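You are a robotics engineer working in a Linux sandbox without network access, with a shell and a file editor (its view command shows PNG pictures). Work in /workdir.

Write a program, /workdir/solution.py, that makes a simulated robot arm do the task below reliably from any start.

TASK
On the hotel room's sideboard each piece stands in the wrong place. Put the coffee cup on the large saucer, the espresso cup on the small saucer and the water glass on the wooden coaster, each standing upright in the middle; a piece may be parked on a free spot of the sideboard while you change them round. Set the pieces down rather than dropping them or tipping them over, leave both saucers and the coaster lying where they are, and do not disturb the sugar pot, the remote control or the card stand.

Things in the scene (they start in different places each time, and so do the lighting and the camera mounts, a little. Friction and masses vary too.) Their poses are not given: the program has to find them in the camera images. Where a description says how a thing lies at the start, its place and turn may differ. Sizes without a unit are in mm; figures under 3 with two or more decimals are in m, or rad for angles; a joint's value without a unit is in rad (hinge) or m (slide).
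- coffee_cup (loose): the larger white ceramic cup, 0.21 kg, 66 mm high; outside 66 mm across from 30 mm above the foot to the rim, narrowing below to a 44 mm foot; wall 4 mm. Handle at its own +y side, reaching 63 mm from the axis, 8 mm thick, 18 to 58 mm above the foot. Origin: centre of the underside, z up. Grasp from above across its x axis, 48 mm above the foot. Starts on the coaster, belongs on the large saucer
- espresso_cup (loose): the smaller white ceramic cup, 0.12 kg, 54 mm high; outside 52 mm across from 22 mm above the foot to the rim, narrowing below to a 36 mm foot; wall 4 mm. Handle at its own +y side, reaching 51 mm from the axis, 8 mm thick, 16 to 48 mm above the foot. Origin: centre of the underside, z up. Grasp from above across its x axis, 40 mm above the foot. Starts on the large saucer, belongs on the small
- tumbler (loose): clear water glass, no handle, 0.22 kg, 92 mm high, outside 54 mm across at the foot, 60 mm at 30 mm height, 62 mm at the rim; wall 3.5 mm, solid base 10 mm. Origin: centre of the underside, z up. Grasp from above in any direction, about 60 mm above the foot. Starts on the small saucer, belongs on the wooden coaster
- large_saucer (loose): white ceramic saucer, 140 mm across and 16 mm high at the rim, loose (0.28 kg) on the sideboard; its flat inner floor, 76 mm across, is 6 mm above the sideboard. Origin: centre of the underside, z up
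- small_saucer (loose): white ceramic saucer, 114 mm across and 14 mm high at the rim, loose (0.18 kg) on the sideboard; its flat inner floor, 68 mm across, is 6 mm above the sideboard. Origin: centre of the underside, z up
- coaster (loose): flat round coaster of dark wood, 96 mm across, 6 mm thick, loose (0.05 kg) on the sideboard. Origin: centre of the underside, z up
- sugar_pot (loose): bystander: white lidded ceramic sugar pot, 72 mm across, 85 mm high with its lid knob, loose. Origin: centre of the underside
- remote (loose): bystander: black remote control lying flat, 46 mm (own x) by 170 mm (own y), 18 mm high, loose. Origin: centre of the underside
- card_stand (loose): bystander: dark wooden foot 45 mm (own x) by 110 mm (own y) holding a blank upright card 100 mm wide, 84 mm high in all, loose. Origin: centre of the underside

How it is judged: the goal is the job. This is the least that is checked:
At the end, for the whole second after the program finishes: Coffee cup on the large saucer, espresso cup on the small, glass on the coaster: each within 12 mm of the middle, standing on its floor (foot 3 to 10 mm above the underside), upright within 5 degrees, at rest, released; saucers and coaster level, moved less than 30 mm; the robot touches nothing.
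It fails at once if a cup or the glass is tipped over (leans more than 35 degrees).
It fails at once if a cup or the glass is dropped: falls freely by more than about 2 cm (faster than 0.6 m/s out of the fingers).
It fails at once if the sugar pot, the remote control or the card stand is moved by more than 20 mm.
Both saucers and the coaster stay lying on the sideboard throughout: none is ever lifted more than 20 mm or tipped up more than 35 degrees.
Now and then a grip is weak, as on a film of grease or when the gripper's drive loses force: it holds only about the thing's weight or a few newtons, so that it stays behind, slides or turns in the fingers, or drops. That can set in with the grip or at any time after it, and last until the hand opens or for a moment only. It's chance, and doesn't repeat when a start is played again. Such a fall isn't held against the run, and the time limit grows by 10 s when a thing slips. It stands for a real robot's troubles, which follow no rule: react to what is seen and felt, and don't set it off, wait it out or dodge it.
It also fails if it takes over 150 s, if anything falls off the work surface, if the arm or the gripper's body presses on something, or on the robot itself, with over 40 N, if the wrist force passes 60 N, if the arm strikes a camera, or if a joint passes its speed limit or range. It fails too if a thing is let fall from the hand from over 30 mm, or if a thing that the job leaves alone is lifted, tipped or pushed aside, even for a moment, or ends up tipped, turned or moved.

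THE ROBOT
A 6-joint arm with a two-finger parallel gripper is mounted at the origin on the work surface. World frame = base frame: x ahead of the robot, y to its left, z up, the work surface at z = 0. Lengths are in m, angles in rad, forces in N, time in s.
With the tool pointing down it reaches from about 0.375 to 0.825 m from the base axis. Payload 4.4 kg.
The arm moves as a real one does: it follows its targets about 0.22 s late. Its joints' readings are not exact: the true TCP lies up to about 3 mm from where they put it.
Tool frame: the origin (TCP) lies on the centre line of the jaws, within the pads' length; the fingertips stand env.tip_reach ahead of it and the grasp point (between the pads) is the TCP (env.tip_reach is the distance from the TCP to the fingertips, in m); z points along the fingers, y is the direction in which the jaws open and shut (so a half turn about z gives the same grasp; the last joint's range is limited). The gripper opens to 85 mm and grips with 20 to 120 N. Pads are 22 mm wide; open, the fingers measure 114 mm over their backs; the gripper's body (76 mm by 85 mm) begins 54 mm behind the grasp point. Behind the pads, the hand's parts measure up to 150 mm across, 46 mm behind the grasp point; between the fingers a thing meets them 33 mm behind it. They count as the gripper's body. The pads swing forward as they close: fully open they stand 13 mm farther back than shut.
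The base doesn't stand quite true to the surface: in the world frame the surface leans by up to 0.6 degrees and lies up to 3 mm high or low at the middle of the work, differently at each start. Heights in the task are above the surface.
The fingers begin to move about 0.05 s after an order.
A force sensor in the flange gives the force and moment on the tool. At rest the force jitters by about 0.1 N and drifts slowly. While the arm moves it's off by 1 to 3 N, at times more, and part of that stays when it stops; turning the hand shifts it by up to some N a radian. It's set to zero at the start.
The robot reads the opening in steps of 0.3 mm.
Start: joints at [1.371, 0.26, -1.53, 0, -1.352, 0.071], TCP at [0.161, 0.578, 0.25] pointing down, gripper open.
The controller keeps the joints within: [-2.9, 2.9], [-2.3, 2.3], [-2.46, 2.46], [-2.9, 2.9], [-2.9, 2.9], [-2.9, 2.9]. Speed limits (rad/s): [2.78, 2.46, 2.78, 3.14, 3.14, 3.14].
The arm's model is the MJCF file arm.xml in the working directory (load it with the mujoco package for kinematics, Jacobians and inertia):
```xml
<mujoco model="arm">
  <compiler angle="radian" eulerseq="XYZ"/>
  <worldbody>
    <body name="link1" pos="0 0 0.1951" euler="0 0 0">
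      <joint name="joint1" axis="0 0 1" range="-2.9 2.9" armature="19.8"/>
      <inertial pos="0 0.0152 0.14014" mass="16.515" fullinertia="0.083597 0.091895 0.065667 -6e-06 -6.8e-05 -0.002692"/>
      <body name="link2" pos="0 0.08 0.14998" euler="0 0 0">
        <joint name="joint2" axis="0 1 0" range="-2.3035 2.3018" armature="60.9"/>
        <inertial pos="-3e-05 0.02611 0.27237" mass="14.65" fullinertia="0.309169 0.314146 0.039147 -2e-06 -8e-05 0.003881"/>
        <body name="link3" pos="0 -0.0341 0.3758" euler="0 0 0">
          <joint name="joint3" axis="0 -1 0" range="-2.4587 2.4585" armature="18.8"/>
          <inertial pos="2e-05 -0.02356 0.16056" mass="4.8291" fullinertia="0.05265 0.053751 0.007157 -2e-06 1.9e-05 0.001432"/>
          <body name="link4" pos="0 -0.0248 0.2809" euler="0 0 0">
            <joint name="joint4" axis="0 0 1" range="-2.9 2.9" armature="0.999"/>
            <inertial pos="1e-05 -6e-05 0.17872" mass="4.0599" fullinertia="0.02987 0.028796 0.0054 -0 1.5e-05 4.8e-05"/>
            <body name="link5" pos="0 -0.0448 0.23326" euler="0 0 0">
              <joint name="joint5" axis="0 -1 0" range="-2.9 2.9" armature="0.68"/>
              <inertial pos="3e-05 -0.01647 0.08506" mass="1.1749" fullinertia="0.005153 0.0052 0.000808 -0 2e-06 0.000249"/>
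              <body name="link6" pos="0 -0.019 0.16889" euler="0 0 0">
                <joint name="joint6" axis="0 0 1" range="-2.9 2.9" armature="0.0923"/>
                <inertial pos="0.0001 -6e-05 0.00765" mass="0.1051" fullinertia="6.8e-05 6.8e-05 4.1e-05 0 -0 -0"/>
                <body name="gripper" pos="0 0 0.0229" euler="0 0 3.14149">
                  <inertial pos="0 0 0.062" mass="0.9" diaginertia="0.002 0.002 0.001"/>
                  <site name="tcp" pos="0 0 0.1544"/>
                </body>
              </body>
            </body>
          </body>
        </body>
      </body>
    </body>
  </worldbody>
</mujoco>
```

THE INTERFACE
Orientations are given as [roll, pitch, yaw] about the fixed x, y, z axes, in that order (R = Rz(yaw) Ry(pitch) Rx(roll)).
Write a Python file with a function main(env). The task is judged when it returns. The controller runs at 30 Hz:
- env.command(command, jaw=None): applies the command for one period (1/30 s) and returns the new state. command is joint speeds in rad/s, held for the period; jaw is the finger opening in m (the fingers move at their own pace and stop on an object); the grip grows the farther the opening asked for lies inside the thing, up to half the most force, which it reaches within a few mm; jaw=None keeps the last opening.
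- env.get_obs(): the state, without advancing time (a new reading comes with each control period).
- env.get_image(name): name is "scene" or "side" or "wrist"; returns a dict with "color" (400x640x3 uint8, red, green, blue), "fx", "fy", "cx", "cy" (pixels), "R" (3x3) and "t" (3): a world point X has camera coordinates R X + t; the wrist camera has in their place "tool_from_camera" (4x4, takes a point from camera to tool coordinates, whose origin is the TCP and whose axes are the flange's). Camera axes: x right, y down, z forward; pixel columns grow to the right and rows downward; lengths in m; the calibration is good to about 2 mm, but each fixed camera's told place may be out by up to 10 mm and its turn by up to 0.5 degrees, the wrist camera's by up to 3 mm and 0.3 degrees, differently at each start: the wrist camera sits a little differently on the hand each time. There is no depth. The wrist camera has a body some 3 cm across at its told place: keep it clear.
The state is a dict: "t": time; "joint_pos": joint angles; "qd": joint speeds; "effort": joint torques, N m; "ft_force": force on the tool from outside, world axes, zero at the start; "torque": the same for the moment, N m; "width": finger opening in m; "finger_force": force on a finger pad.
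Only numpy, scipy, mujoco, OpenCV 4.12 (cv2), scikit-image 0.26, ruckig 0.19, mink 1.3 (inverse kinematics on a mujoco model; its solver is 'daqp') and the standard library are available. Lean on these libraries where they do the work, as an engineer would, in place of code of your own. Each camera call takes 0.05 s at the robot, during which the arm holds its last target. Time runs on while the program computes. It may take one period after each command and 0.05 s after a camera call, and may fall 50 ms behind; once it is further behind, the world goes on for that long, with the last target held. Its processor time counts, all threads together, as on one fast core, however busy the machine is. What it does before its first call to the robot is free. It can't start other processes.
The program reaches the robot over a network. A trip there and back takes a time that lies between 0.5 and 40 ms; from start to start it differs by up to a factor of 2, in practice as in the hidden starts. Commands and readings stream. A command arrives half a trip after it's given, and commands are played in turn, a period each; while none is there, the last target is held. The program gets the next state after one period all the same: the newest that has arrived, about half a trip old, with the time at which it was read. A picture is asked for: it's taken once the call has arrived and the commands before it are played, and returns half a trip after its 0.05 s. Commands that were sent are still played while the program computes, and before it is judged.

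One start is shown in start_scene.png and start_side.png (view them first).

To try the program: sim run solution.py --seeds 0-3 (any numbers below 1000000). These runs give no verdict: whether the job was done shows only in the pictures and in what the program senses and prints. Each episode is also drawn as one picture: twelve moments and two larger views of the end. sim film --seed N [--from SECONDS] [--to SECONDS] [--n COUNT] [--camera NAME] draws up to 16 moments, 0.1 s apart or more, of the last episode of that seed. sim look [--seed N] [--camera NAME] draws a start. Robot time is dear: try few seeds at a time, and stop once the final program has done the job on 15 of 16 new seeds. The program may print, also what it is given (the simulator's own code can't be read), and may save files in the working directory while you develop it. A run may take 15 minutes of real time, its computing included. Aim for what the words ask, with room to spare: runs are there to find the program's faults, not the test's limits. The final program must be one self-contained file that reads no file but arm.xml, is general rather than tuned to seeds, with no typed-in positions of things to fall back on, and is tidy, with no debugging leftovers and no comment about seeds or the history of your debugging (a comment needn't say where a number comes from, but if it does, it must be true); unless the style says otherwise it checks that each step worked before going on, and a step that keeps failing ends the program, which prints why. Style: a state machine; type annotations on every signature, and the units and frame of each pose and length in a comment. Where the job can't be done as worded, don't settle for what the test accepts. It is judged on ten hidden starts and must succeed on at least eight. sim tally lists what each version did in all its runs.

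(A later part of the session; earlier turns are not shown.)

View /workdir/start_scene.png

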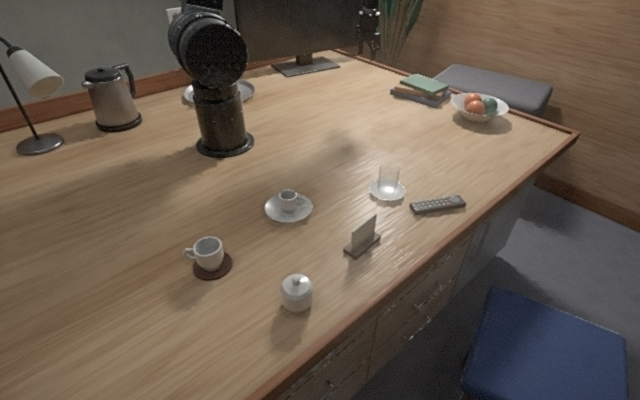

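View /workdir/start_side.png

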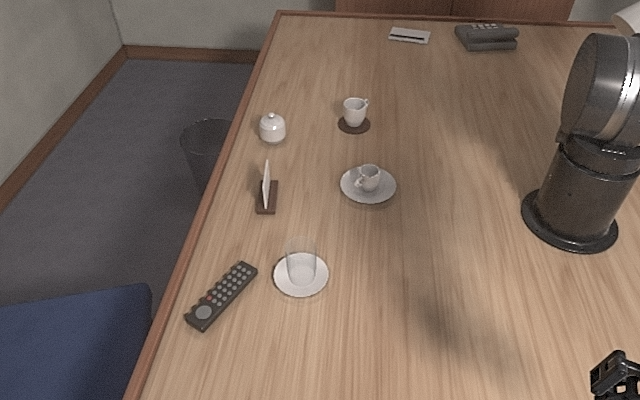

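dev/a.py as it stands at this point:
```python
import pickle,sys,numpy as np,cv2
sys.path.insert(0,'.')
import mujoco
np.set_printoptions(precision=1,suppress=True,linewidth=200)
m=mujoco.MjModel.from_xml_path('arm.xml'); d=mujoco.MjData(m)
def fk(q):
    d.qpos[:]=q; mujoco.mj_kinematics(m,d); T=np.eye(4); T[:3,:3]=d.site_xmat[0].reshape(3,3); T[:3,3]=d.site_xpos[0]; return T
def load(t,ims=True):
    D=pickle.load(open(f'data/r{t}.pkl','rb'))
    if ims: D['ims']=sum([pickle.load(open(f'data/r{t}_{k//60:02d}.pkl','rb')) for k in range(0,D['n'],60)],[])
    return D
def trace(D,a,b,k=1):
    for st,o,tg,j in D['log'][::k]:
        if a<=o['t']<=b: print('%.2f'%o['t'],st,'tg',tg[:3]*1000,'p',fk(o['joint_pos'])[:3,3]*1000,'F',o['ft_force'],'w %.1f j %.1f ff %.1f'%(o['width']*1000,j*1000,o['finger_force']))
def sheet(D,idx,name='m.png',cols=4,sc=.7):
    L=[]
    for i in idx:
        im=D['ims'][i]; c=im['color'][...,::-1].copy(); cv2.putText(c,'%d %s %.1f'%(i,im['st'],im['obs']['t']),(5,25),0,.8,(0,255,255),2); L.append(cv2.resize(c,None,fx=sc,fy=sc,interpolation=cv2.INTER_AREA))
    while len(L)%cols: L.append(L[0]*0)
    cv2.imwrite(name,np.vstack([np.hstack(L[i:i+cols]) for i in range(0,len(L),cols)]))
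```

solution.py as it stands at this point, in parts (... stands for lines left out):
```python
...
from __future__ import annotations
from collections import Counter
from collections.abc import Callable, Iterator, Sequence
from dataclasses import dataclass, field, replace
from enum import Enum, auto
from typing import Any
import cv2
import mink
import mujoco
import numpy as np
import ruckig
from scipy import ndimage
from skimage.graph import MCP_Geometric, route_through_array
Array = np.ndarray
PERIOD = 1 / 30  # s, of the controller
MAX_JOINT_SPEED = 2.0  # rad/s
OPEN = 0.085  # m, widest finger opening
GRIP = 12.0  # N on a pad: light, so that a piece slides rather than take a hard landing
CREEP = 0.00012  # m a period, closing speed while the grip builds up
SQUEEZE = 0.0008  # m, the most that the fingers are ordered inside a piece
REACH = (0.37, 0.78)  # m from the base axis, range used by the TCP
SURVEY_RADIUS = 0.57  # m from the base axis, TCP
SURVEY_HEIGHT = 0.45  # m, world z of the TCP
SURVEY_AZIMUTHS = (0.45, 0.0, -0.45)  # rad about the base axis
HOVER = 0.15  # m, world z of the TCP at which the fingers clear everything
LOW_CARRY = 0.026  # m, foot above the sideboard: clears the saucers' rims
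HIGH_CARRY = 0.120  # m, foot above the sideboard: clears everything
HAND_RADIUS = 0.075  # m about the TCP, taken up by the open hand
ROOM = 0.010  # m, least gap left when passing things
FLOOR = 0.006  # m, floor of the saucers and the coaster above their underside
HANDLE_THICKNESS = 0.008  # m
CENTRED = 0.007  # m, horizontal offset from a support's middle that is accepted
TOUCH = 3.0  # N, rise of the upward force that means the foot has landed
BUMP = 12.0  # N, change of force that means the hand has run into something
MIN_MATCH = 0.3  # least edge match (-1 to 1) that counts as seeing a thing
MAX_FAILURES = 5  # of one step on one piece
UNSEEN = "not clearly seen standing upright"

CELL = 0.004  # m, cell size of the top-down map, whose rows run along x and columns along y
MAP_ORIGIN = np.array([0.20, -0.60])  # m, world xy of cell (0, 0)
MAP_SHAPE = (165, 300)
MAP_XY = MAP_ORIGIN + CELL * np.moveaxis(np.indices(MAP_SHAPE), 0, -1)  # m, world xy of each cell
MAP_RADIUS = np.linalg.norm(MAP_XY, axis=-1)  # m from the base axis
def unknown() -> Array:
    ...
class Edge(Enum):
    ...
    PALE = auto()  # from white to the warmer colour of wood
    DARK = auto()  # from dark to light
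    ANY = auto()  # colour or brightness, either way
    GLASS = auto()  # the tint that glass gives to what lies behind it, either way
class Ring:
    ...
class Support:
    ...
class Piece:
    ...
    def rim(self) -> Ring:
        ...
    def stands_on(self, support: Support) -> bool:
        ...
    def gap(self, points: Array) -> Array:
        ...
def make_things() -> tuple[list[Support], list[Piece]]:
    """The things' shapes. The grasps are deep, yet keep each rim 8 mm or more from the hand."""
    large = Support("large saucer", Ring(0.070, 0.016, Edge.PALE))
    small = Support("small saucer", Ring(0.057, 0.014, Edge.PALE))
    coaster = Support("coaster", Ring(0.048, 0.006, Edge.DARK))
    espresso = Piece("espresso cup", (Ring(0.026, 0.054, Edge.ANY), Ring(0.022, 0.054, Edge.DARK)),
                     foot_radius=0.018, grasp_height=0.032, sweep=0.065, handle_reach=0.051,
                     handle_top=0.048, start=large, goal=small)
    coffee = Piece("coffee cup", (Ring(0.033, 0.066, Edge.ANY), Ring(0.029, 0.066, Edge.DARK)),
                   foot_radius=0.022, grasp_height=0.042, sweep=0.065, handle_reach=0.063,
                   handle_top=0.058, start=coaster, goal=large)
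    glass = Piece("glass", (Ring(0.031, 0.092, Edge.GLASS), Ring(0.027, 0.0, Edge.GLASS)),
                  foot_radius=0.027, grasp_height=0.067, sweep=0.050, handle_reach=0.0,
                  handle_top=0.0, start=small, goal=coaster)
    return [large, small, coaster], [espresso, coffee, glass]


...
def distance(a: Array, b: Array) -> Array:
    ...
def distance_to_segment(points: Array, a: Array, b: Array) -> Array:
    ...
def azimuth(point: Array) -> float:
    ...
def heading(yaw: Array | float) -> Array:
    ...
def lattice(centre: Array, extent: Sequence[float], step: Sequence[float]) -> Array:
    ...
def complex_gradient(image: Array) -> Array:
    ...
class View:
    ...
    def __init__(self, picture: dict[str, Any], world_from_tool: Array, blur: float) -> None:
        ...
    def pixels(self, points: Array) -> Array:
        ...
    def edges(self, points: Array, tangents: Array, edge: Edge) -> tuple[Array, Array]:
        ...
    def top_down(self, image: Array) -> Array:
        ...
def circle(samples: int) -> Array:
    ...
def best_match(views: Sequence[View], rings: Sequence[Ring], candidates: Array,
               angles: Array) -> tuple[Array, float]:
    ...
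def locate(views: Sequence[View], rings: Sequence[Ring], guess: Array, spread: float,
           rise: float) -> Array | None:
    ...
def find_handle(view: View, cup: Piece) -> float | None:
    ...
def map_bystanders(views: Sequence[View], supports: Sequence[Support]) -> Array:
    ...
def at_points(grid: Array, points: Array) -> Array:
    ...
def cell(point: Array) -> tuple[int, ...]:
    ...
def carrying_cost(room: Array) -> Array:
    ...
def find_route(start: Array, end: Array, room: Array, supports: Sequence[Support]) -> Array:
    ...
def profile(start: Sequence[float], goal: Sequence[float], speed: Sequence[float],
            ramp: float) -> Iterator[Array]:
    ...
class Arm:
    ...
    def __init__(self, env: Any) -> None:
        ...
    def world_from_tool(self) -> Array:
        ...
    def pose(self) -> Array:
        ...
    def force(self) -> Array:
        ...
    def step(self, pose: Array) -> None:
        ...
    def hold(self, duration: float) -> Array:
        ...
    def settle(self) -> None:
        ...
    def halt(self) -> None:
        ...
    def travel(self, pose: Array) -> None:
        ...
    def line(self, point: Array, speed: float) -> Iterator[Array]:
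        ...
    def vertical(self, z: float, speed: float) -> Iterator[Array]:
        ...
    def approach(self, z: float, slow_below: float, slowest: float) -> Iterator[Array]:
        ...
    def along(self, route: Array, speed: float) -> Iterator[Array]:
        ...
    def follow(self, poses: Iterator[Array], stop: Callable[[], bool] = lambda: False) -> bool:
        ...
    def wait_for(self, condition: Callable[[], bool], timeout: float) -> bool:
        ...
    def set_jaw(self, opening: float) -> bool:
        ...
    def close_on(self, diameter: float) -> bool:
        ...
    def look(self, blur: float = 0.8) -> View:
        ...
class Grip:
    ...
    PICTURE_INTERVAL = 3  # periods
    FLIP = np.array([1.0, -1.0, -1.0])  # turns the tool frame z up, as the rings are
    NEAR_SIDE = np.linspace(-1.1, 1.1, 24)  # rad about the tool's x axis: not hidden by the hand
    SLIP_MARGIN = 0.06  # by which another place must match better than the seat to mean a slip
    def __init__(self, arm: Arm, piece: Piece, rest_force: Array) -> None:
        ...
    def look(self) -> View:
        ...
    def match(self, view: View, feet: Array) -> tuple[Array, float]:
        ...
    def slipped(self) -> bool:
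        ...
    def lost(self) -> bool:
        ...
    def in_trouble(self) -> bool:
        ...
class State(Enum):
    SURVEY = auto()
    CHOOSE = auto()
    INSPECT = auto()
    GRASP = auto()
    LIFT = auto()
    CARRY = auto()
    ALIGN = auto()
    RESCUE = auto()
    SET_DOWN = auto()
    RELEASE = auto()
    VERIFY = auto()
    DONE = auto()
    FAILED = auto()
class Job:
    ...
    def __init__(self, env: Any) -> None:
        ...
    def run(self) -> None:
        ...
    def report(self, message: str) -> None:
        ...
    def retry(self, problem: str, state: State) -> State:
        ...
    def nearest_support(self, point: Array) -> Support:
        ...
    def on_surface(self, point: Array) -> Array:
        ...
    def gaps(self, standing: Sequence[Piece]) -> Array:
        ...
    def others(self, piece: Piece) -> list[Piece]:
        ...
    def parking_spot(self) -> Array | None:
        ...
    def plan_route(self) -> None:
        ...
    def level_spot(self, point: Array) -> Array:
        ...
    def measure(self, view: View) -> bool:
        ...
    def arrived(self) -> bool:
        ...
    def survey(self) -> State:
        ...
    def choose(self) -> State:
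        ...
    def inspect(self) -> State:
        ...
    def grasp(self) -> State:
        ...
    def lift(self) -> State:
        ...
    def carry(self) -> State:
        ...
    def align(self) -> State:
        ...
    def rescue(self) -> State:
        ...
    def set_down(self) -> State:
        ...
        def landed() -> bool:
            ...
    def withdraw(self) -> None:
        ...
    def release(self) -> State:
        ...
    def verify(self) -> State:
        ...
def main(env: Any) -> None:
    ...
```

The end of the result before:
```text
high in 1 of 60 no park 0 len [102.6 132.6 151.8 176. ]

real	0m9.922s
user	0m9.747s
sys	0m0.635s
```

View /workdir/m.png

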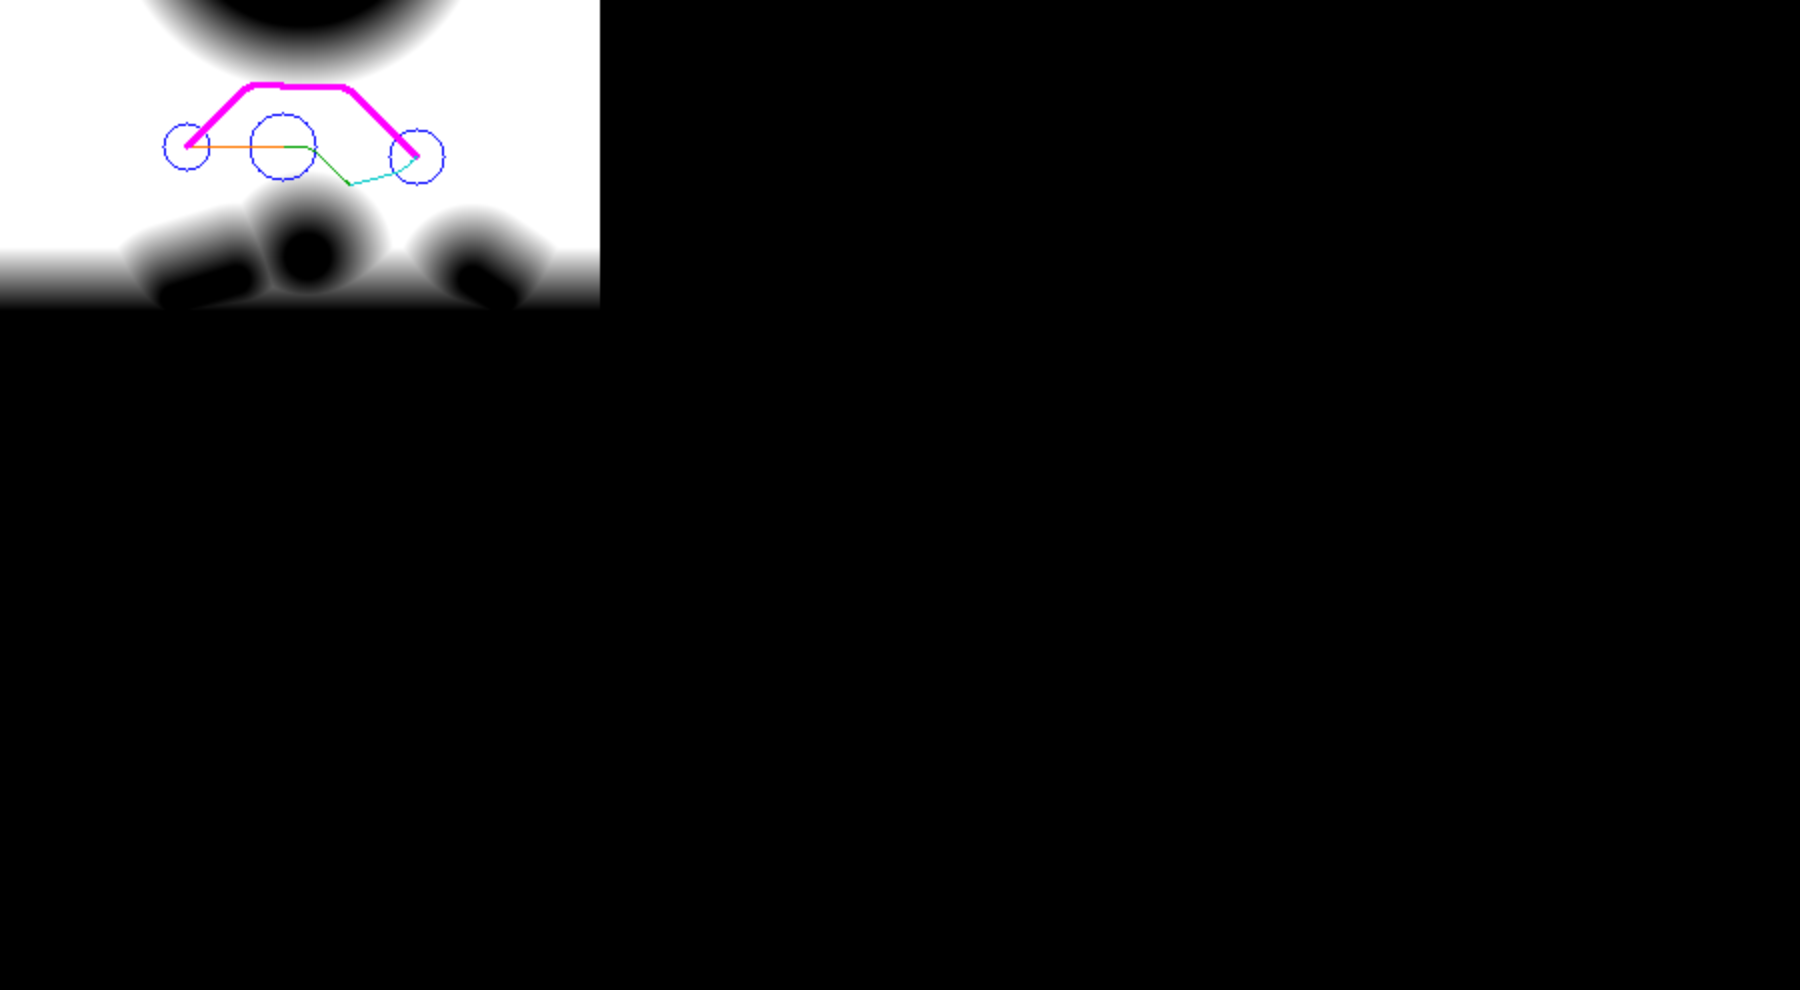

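```bash
cd /workdir; python - <<'E'
import sys; sys.path.insert(0,'dev')
from a import *
for tag in (370834,375096,376380,339587):
    D=load(tag,False); ev=D['ev']; out=[];g=[];c=[]
    for (n,t,_),(n2,t2,_) in zip(ev,ev[1:]):
        F=np.array([o['ft_force'] for st,o,tg,j in D['log'] if t<o['t']<=t2])
        if n=='set_down' and len(F)>30: out.append((F[5:-4,2]-F[:5,2].mean()).max())
        if n=='carry': c.append(np.linalg.norm(F[:,:2]-F[0,:2],axis=1).max())
    print(tag,np.array(out),np.array(c))
E
python - <<'E'
s=open('/workdir/solution.py').read()
for a,b in [("TOUCH = 3.0","TOUCH = 6.0"),("grasp_height=0.032","grasp_height=0.034"),("grasp_height=0.042","grasp_height=0.045"),("grasp_height=0.067","grasp_height=0.070"),("LOW_CARRY = 0.026","LOW_CARRY = 0.025"),("8 mm or more","11 mm or more")]:
    assert a in s; s=s.replace(a,b)
open('/workdir/solution.py','w').write(s)
E
sed -i 's|jaw+.00025|jaw+e.o["finger_force"]/32e3|' dev/fault.py
cat solution.py dev/rec.py dev/fault.py > dev/run.py; echo "_F=[('e','carry',0.9,.3),('c','carry',0.6,.6),('g','lift',0,.4),('g','carry',2.5,.7)]" >> dev/run.py;  sim run dev/run.py --seeds 8
```

```text
370834 [1.3 0.9 0.8 0.6] [1.2 1.7 1.4 2. ]
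375096 [0.8 0.3 1.  1.1] [1.6 2.4 2.1 2.2]
376380 [1.  0.9 1.  0.9] [2.  1.3 1.8 1.6]
339587 [1.2 0.9 1.8] [1.3 1.7 1.7]
seed 8: ran (144.81 s, 2.12 s of it while the program computed)
  peaks (forces smoothed over 0.04 s; joint_speed as a share of its limit): {'wrist_N': 29.68, 'joint_speed': 0.61}
  printed:
    INJECT ('e', 'carry', 0.9, 0.3) 14.70
    DBG land 0.6 -5.8
     23.1 s  espresso cup: slipped or met something on the way (1 of 5)
    DBG land 9.7 -0.3
     40.4 s  espresso cup is parked
    INJECT ('c', 'carry', 0.6, 0.6) 49.12
    DBG land 1.0 -5.6
     57.0 s  coffee cup: slipped or met something on the way (1 of 5)
    DBG align [-1. -1.  3.]
    DBG land 33.8 -2.9
     78.0 s  coffee cup stands on the large saucer, 2.2 mm from its middle
    INJECT ('g', 'lift', 0, 0.4) 83.22
    DBG land 1.8 -5.8
     91.3 s  glass: slipped or met something on the way (1 of 5)
    INJECT ('g', 'carry', 2.5, 0.7) 99.73
    DBG land 1.1 -5.6
    108.7 s  glass: slipped or met something on the way (2 of 5)
    DBG align [0. 0. 0.]
    DBG land 14.9 0.9
    127.2 s  glass stands on the coaster, 2.1 mm from its middle
    DBG align [-0.5  1.5  3. ]
    DBG land 21.7 -2.3
    143.2 s  espresso cup stands on the small saucer, 1.6 mm from its middle
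    143.2 s  all three pieces are in place
    tag 339587 heights [0.025, 0.025, 0.025, 0.025, 0.025, 0.025, 0.025, 0.025]
seed 8 drawn, picture: /workdir/pics/film_18_8.png
1 run
```

```bash
cd /workdir; python - <<'E'
import sys; sys.path.insert(0,'dev')
from a import *
D=load(339587); ev=D['ev']
print([(n,round(t2-t,1)) for (n,t,_),(_,t2,_) in zip(ev,ev[1:])])
I=D['ims']; idx=[]
for n,t,_ in ev:
    if n=='rescue':
        for f in D['feet']:
            if t-.7<f[0]<t: print('%.2f'%f[0],f[1],f[2],f[3]*1000,'%.2f'%f[4],f[5])
        k=max(f[5] for f in D['feet'] if f[0]<t); idx+=[k-1,k,k+1,k+2]
sheet(D,idx,cols=4,sc=.7)
E
sim film --seed 8 --from 14.4 --to 17.4 --n 12 --camera side
```

View /workdir/m.png

```text
[('survey', 5.1), ('choose', 0.0), ('inspect', 3.1), ('grasp', 4.5), ('lift', 1.1), ('carry', 1.3), ('rescue', 2.2), ('set_down', 4.1), ('release', 1.7), ('verify', 0.1), ('inspect', 1.7), ('grasp', 4.4), ('lift', 1.1), ('carry', 5.3), ('align', 0.0), ('set_down', 3.1), ('release', 1.6), ('verify', 0.1), ('choose', 0.0), ('inspect', 2.2), ('grasp', 4.7), ('lift', 1.2), ('carry', 1.0), ('rescue', 1.8), ('set_down', 4.3), ('release', 1.4), ('verify', 0.0), ('inspect', 2.1), ('grasp', 4.5), ('lift', 1.3), ('carry', 8.0), ('align', 0.4), ('set_down', 3.3), ('release', 1.5), ('verify', 0.0), ('choose', 0.0), ('inspect', 1.5), ('grasp', 3.6), ('lift', 1.1), ('carry', 0.5), ('rescue', 0.7), ('set_down', 4.3), ('release', 1.4), ('verify', 0.0), ('inspect', 1.4), ('grasp', 3.5), ('lift', 1.1), ('carry', 4.5), ('rescue', 0.6), ('set_down', 5.0), ('release', 1.4), ('verify', 0.0), ('inspect', 1.2), ('grasp', 3.9), ('lift', 1.2), ('carry', 7.5), ('align', 0.4), ('set_down', 2.6), ('release', 1.5), ('verify', 0.0), ('choose', 0.0), ('inspect', 2.2), ('grasp', 3.8), ('lift', 1.3), ('carry', 3.5), ('align', 0.4), ('set_down', 3.2), ('release', 1.6), ('verify', 0.0)]
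14.40 carry espresso cup [ 1.5 -2.  31. ] 0.68 16
14.40 carry espresso cup [ 1.5 -2.  31. ] 0.68 16
14.55 carry espresso cup [ 0.5 -2.  33. ] 0.67 17
14.55 carry espresso cup [ 0.5 -2.  33. ] 0.67 17
14.70 carry espresso cup [ 0.5 -2.  33. ] 0.69 18
14.70 carry espresso cup [ 0.5 -2.  33. ] 0.69 18
14.85 carry espresso cup [ 1.5 -2.  31. ] 0.70 19
14.85 carry espresso cup [ 1.5 -2.  31. ] 0.70 19
15.00 carry espresso cup [ 3.5 -3.  33. ] 0.16 20
15.00 carry espresso cup [-4.5 -3.  31. ] 0.37 20
48.73 carry coffee cup [-1.5 -1.5 45. ] 0.67 77
48.73 carry coffee cup [-1.5 -1.5 45. ] 0.67 77
48.88 carry coffee cup [-1.5 -1.5 45. ] 0.68 78
48.88 carry coffee cup [-1.5 -1.5 45. ] 0.68 78
49.03 carry coffee cup [-2.5 -1.5 47. ] 0.66 79
49.03 carry coffee cup [-2.5 -1.5 47. ] 0.66 79
49.18 carry coffee cup [-2.5 -1.5 47. ] 0.66 80
49.18 carry coffee cup [-2.5 -1.5 47. ] 0.66 80
49.34 carry coffee cup [-0.5 -2.5 49. ] 0.35 81
49.34 carry coffee cup [-3.5 -1.5 67. ] 0.70 81
84.26 lift glass [ 0.  -1.5 70. ] 0.62 157
84.26 lift glass [ 0.  -1.5 70. ] 0.62 157
84.41 carry glass [-2.  -0.5 74. ] 0.60 158
84.41 carry glass [-3.  -0.5 78. ] 0.61 158
84.56 carry glass [-1.  -1.5 74. ] 0.67 159
84.56 carry glass [-1.  -1.5 74. ] 0.67 159
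84.72 carry glass [ 1.  -1.5 76. ] 0.42 160
84.72 carry glass [-2.  -1.5 96. ] 0.66 160
101.01 carry glass [-1.5 -0.5 74. ] 0.59 195
101.01 carry glass [-1.5 -0.5 74. ] 0.59 195
101.16 carry glass [-1.5 -0.5 74. ] 0.59 196
101.16 carry glass [-1.5 -0.5 74. ] 0.59 196
101.32 carry glass [-1.5 -1.5 74. ] 0.58 197
101.32 carry glass [-1.5 -1.5 74. ] 0.58 197
101.47 carry glass [ 0.5 -1.5 72. ] 0.57 198
101.47 carry glass [-1.5 -1.5 78. ] 0.58 198
101.62 carry glass [ 0.5 -2.5 76. ] 0.44 199
101.62 carry glass [ -2.5  -0.5 100. ] 0.61 199
picture: /workdir/pics/part_0_8.png
```

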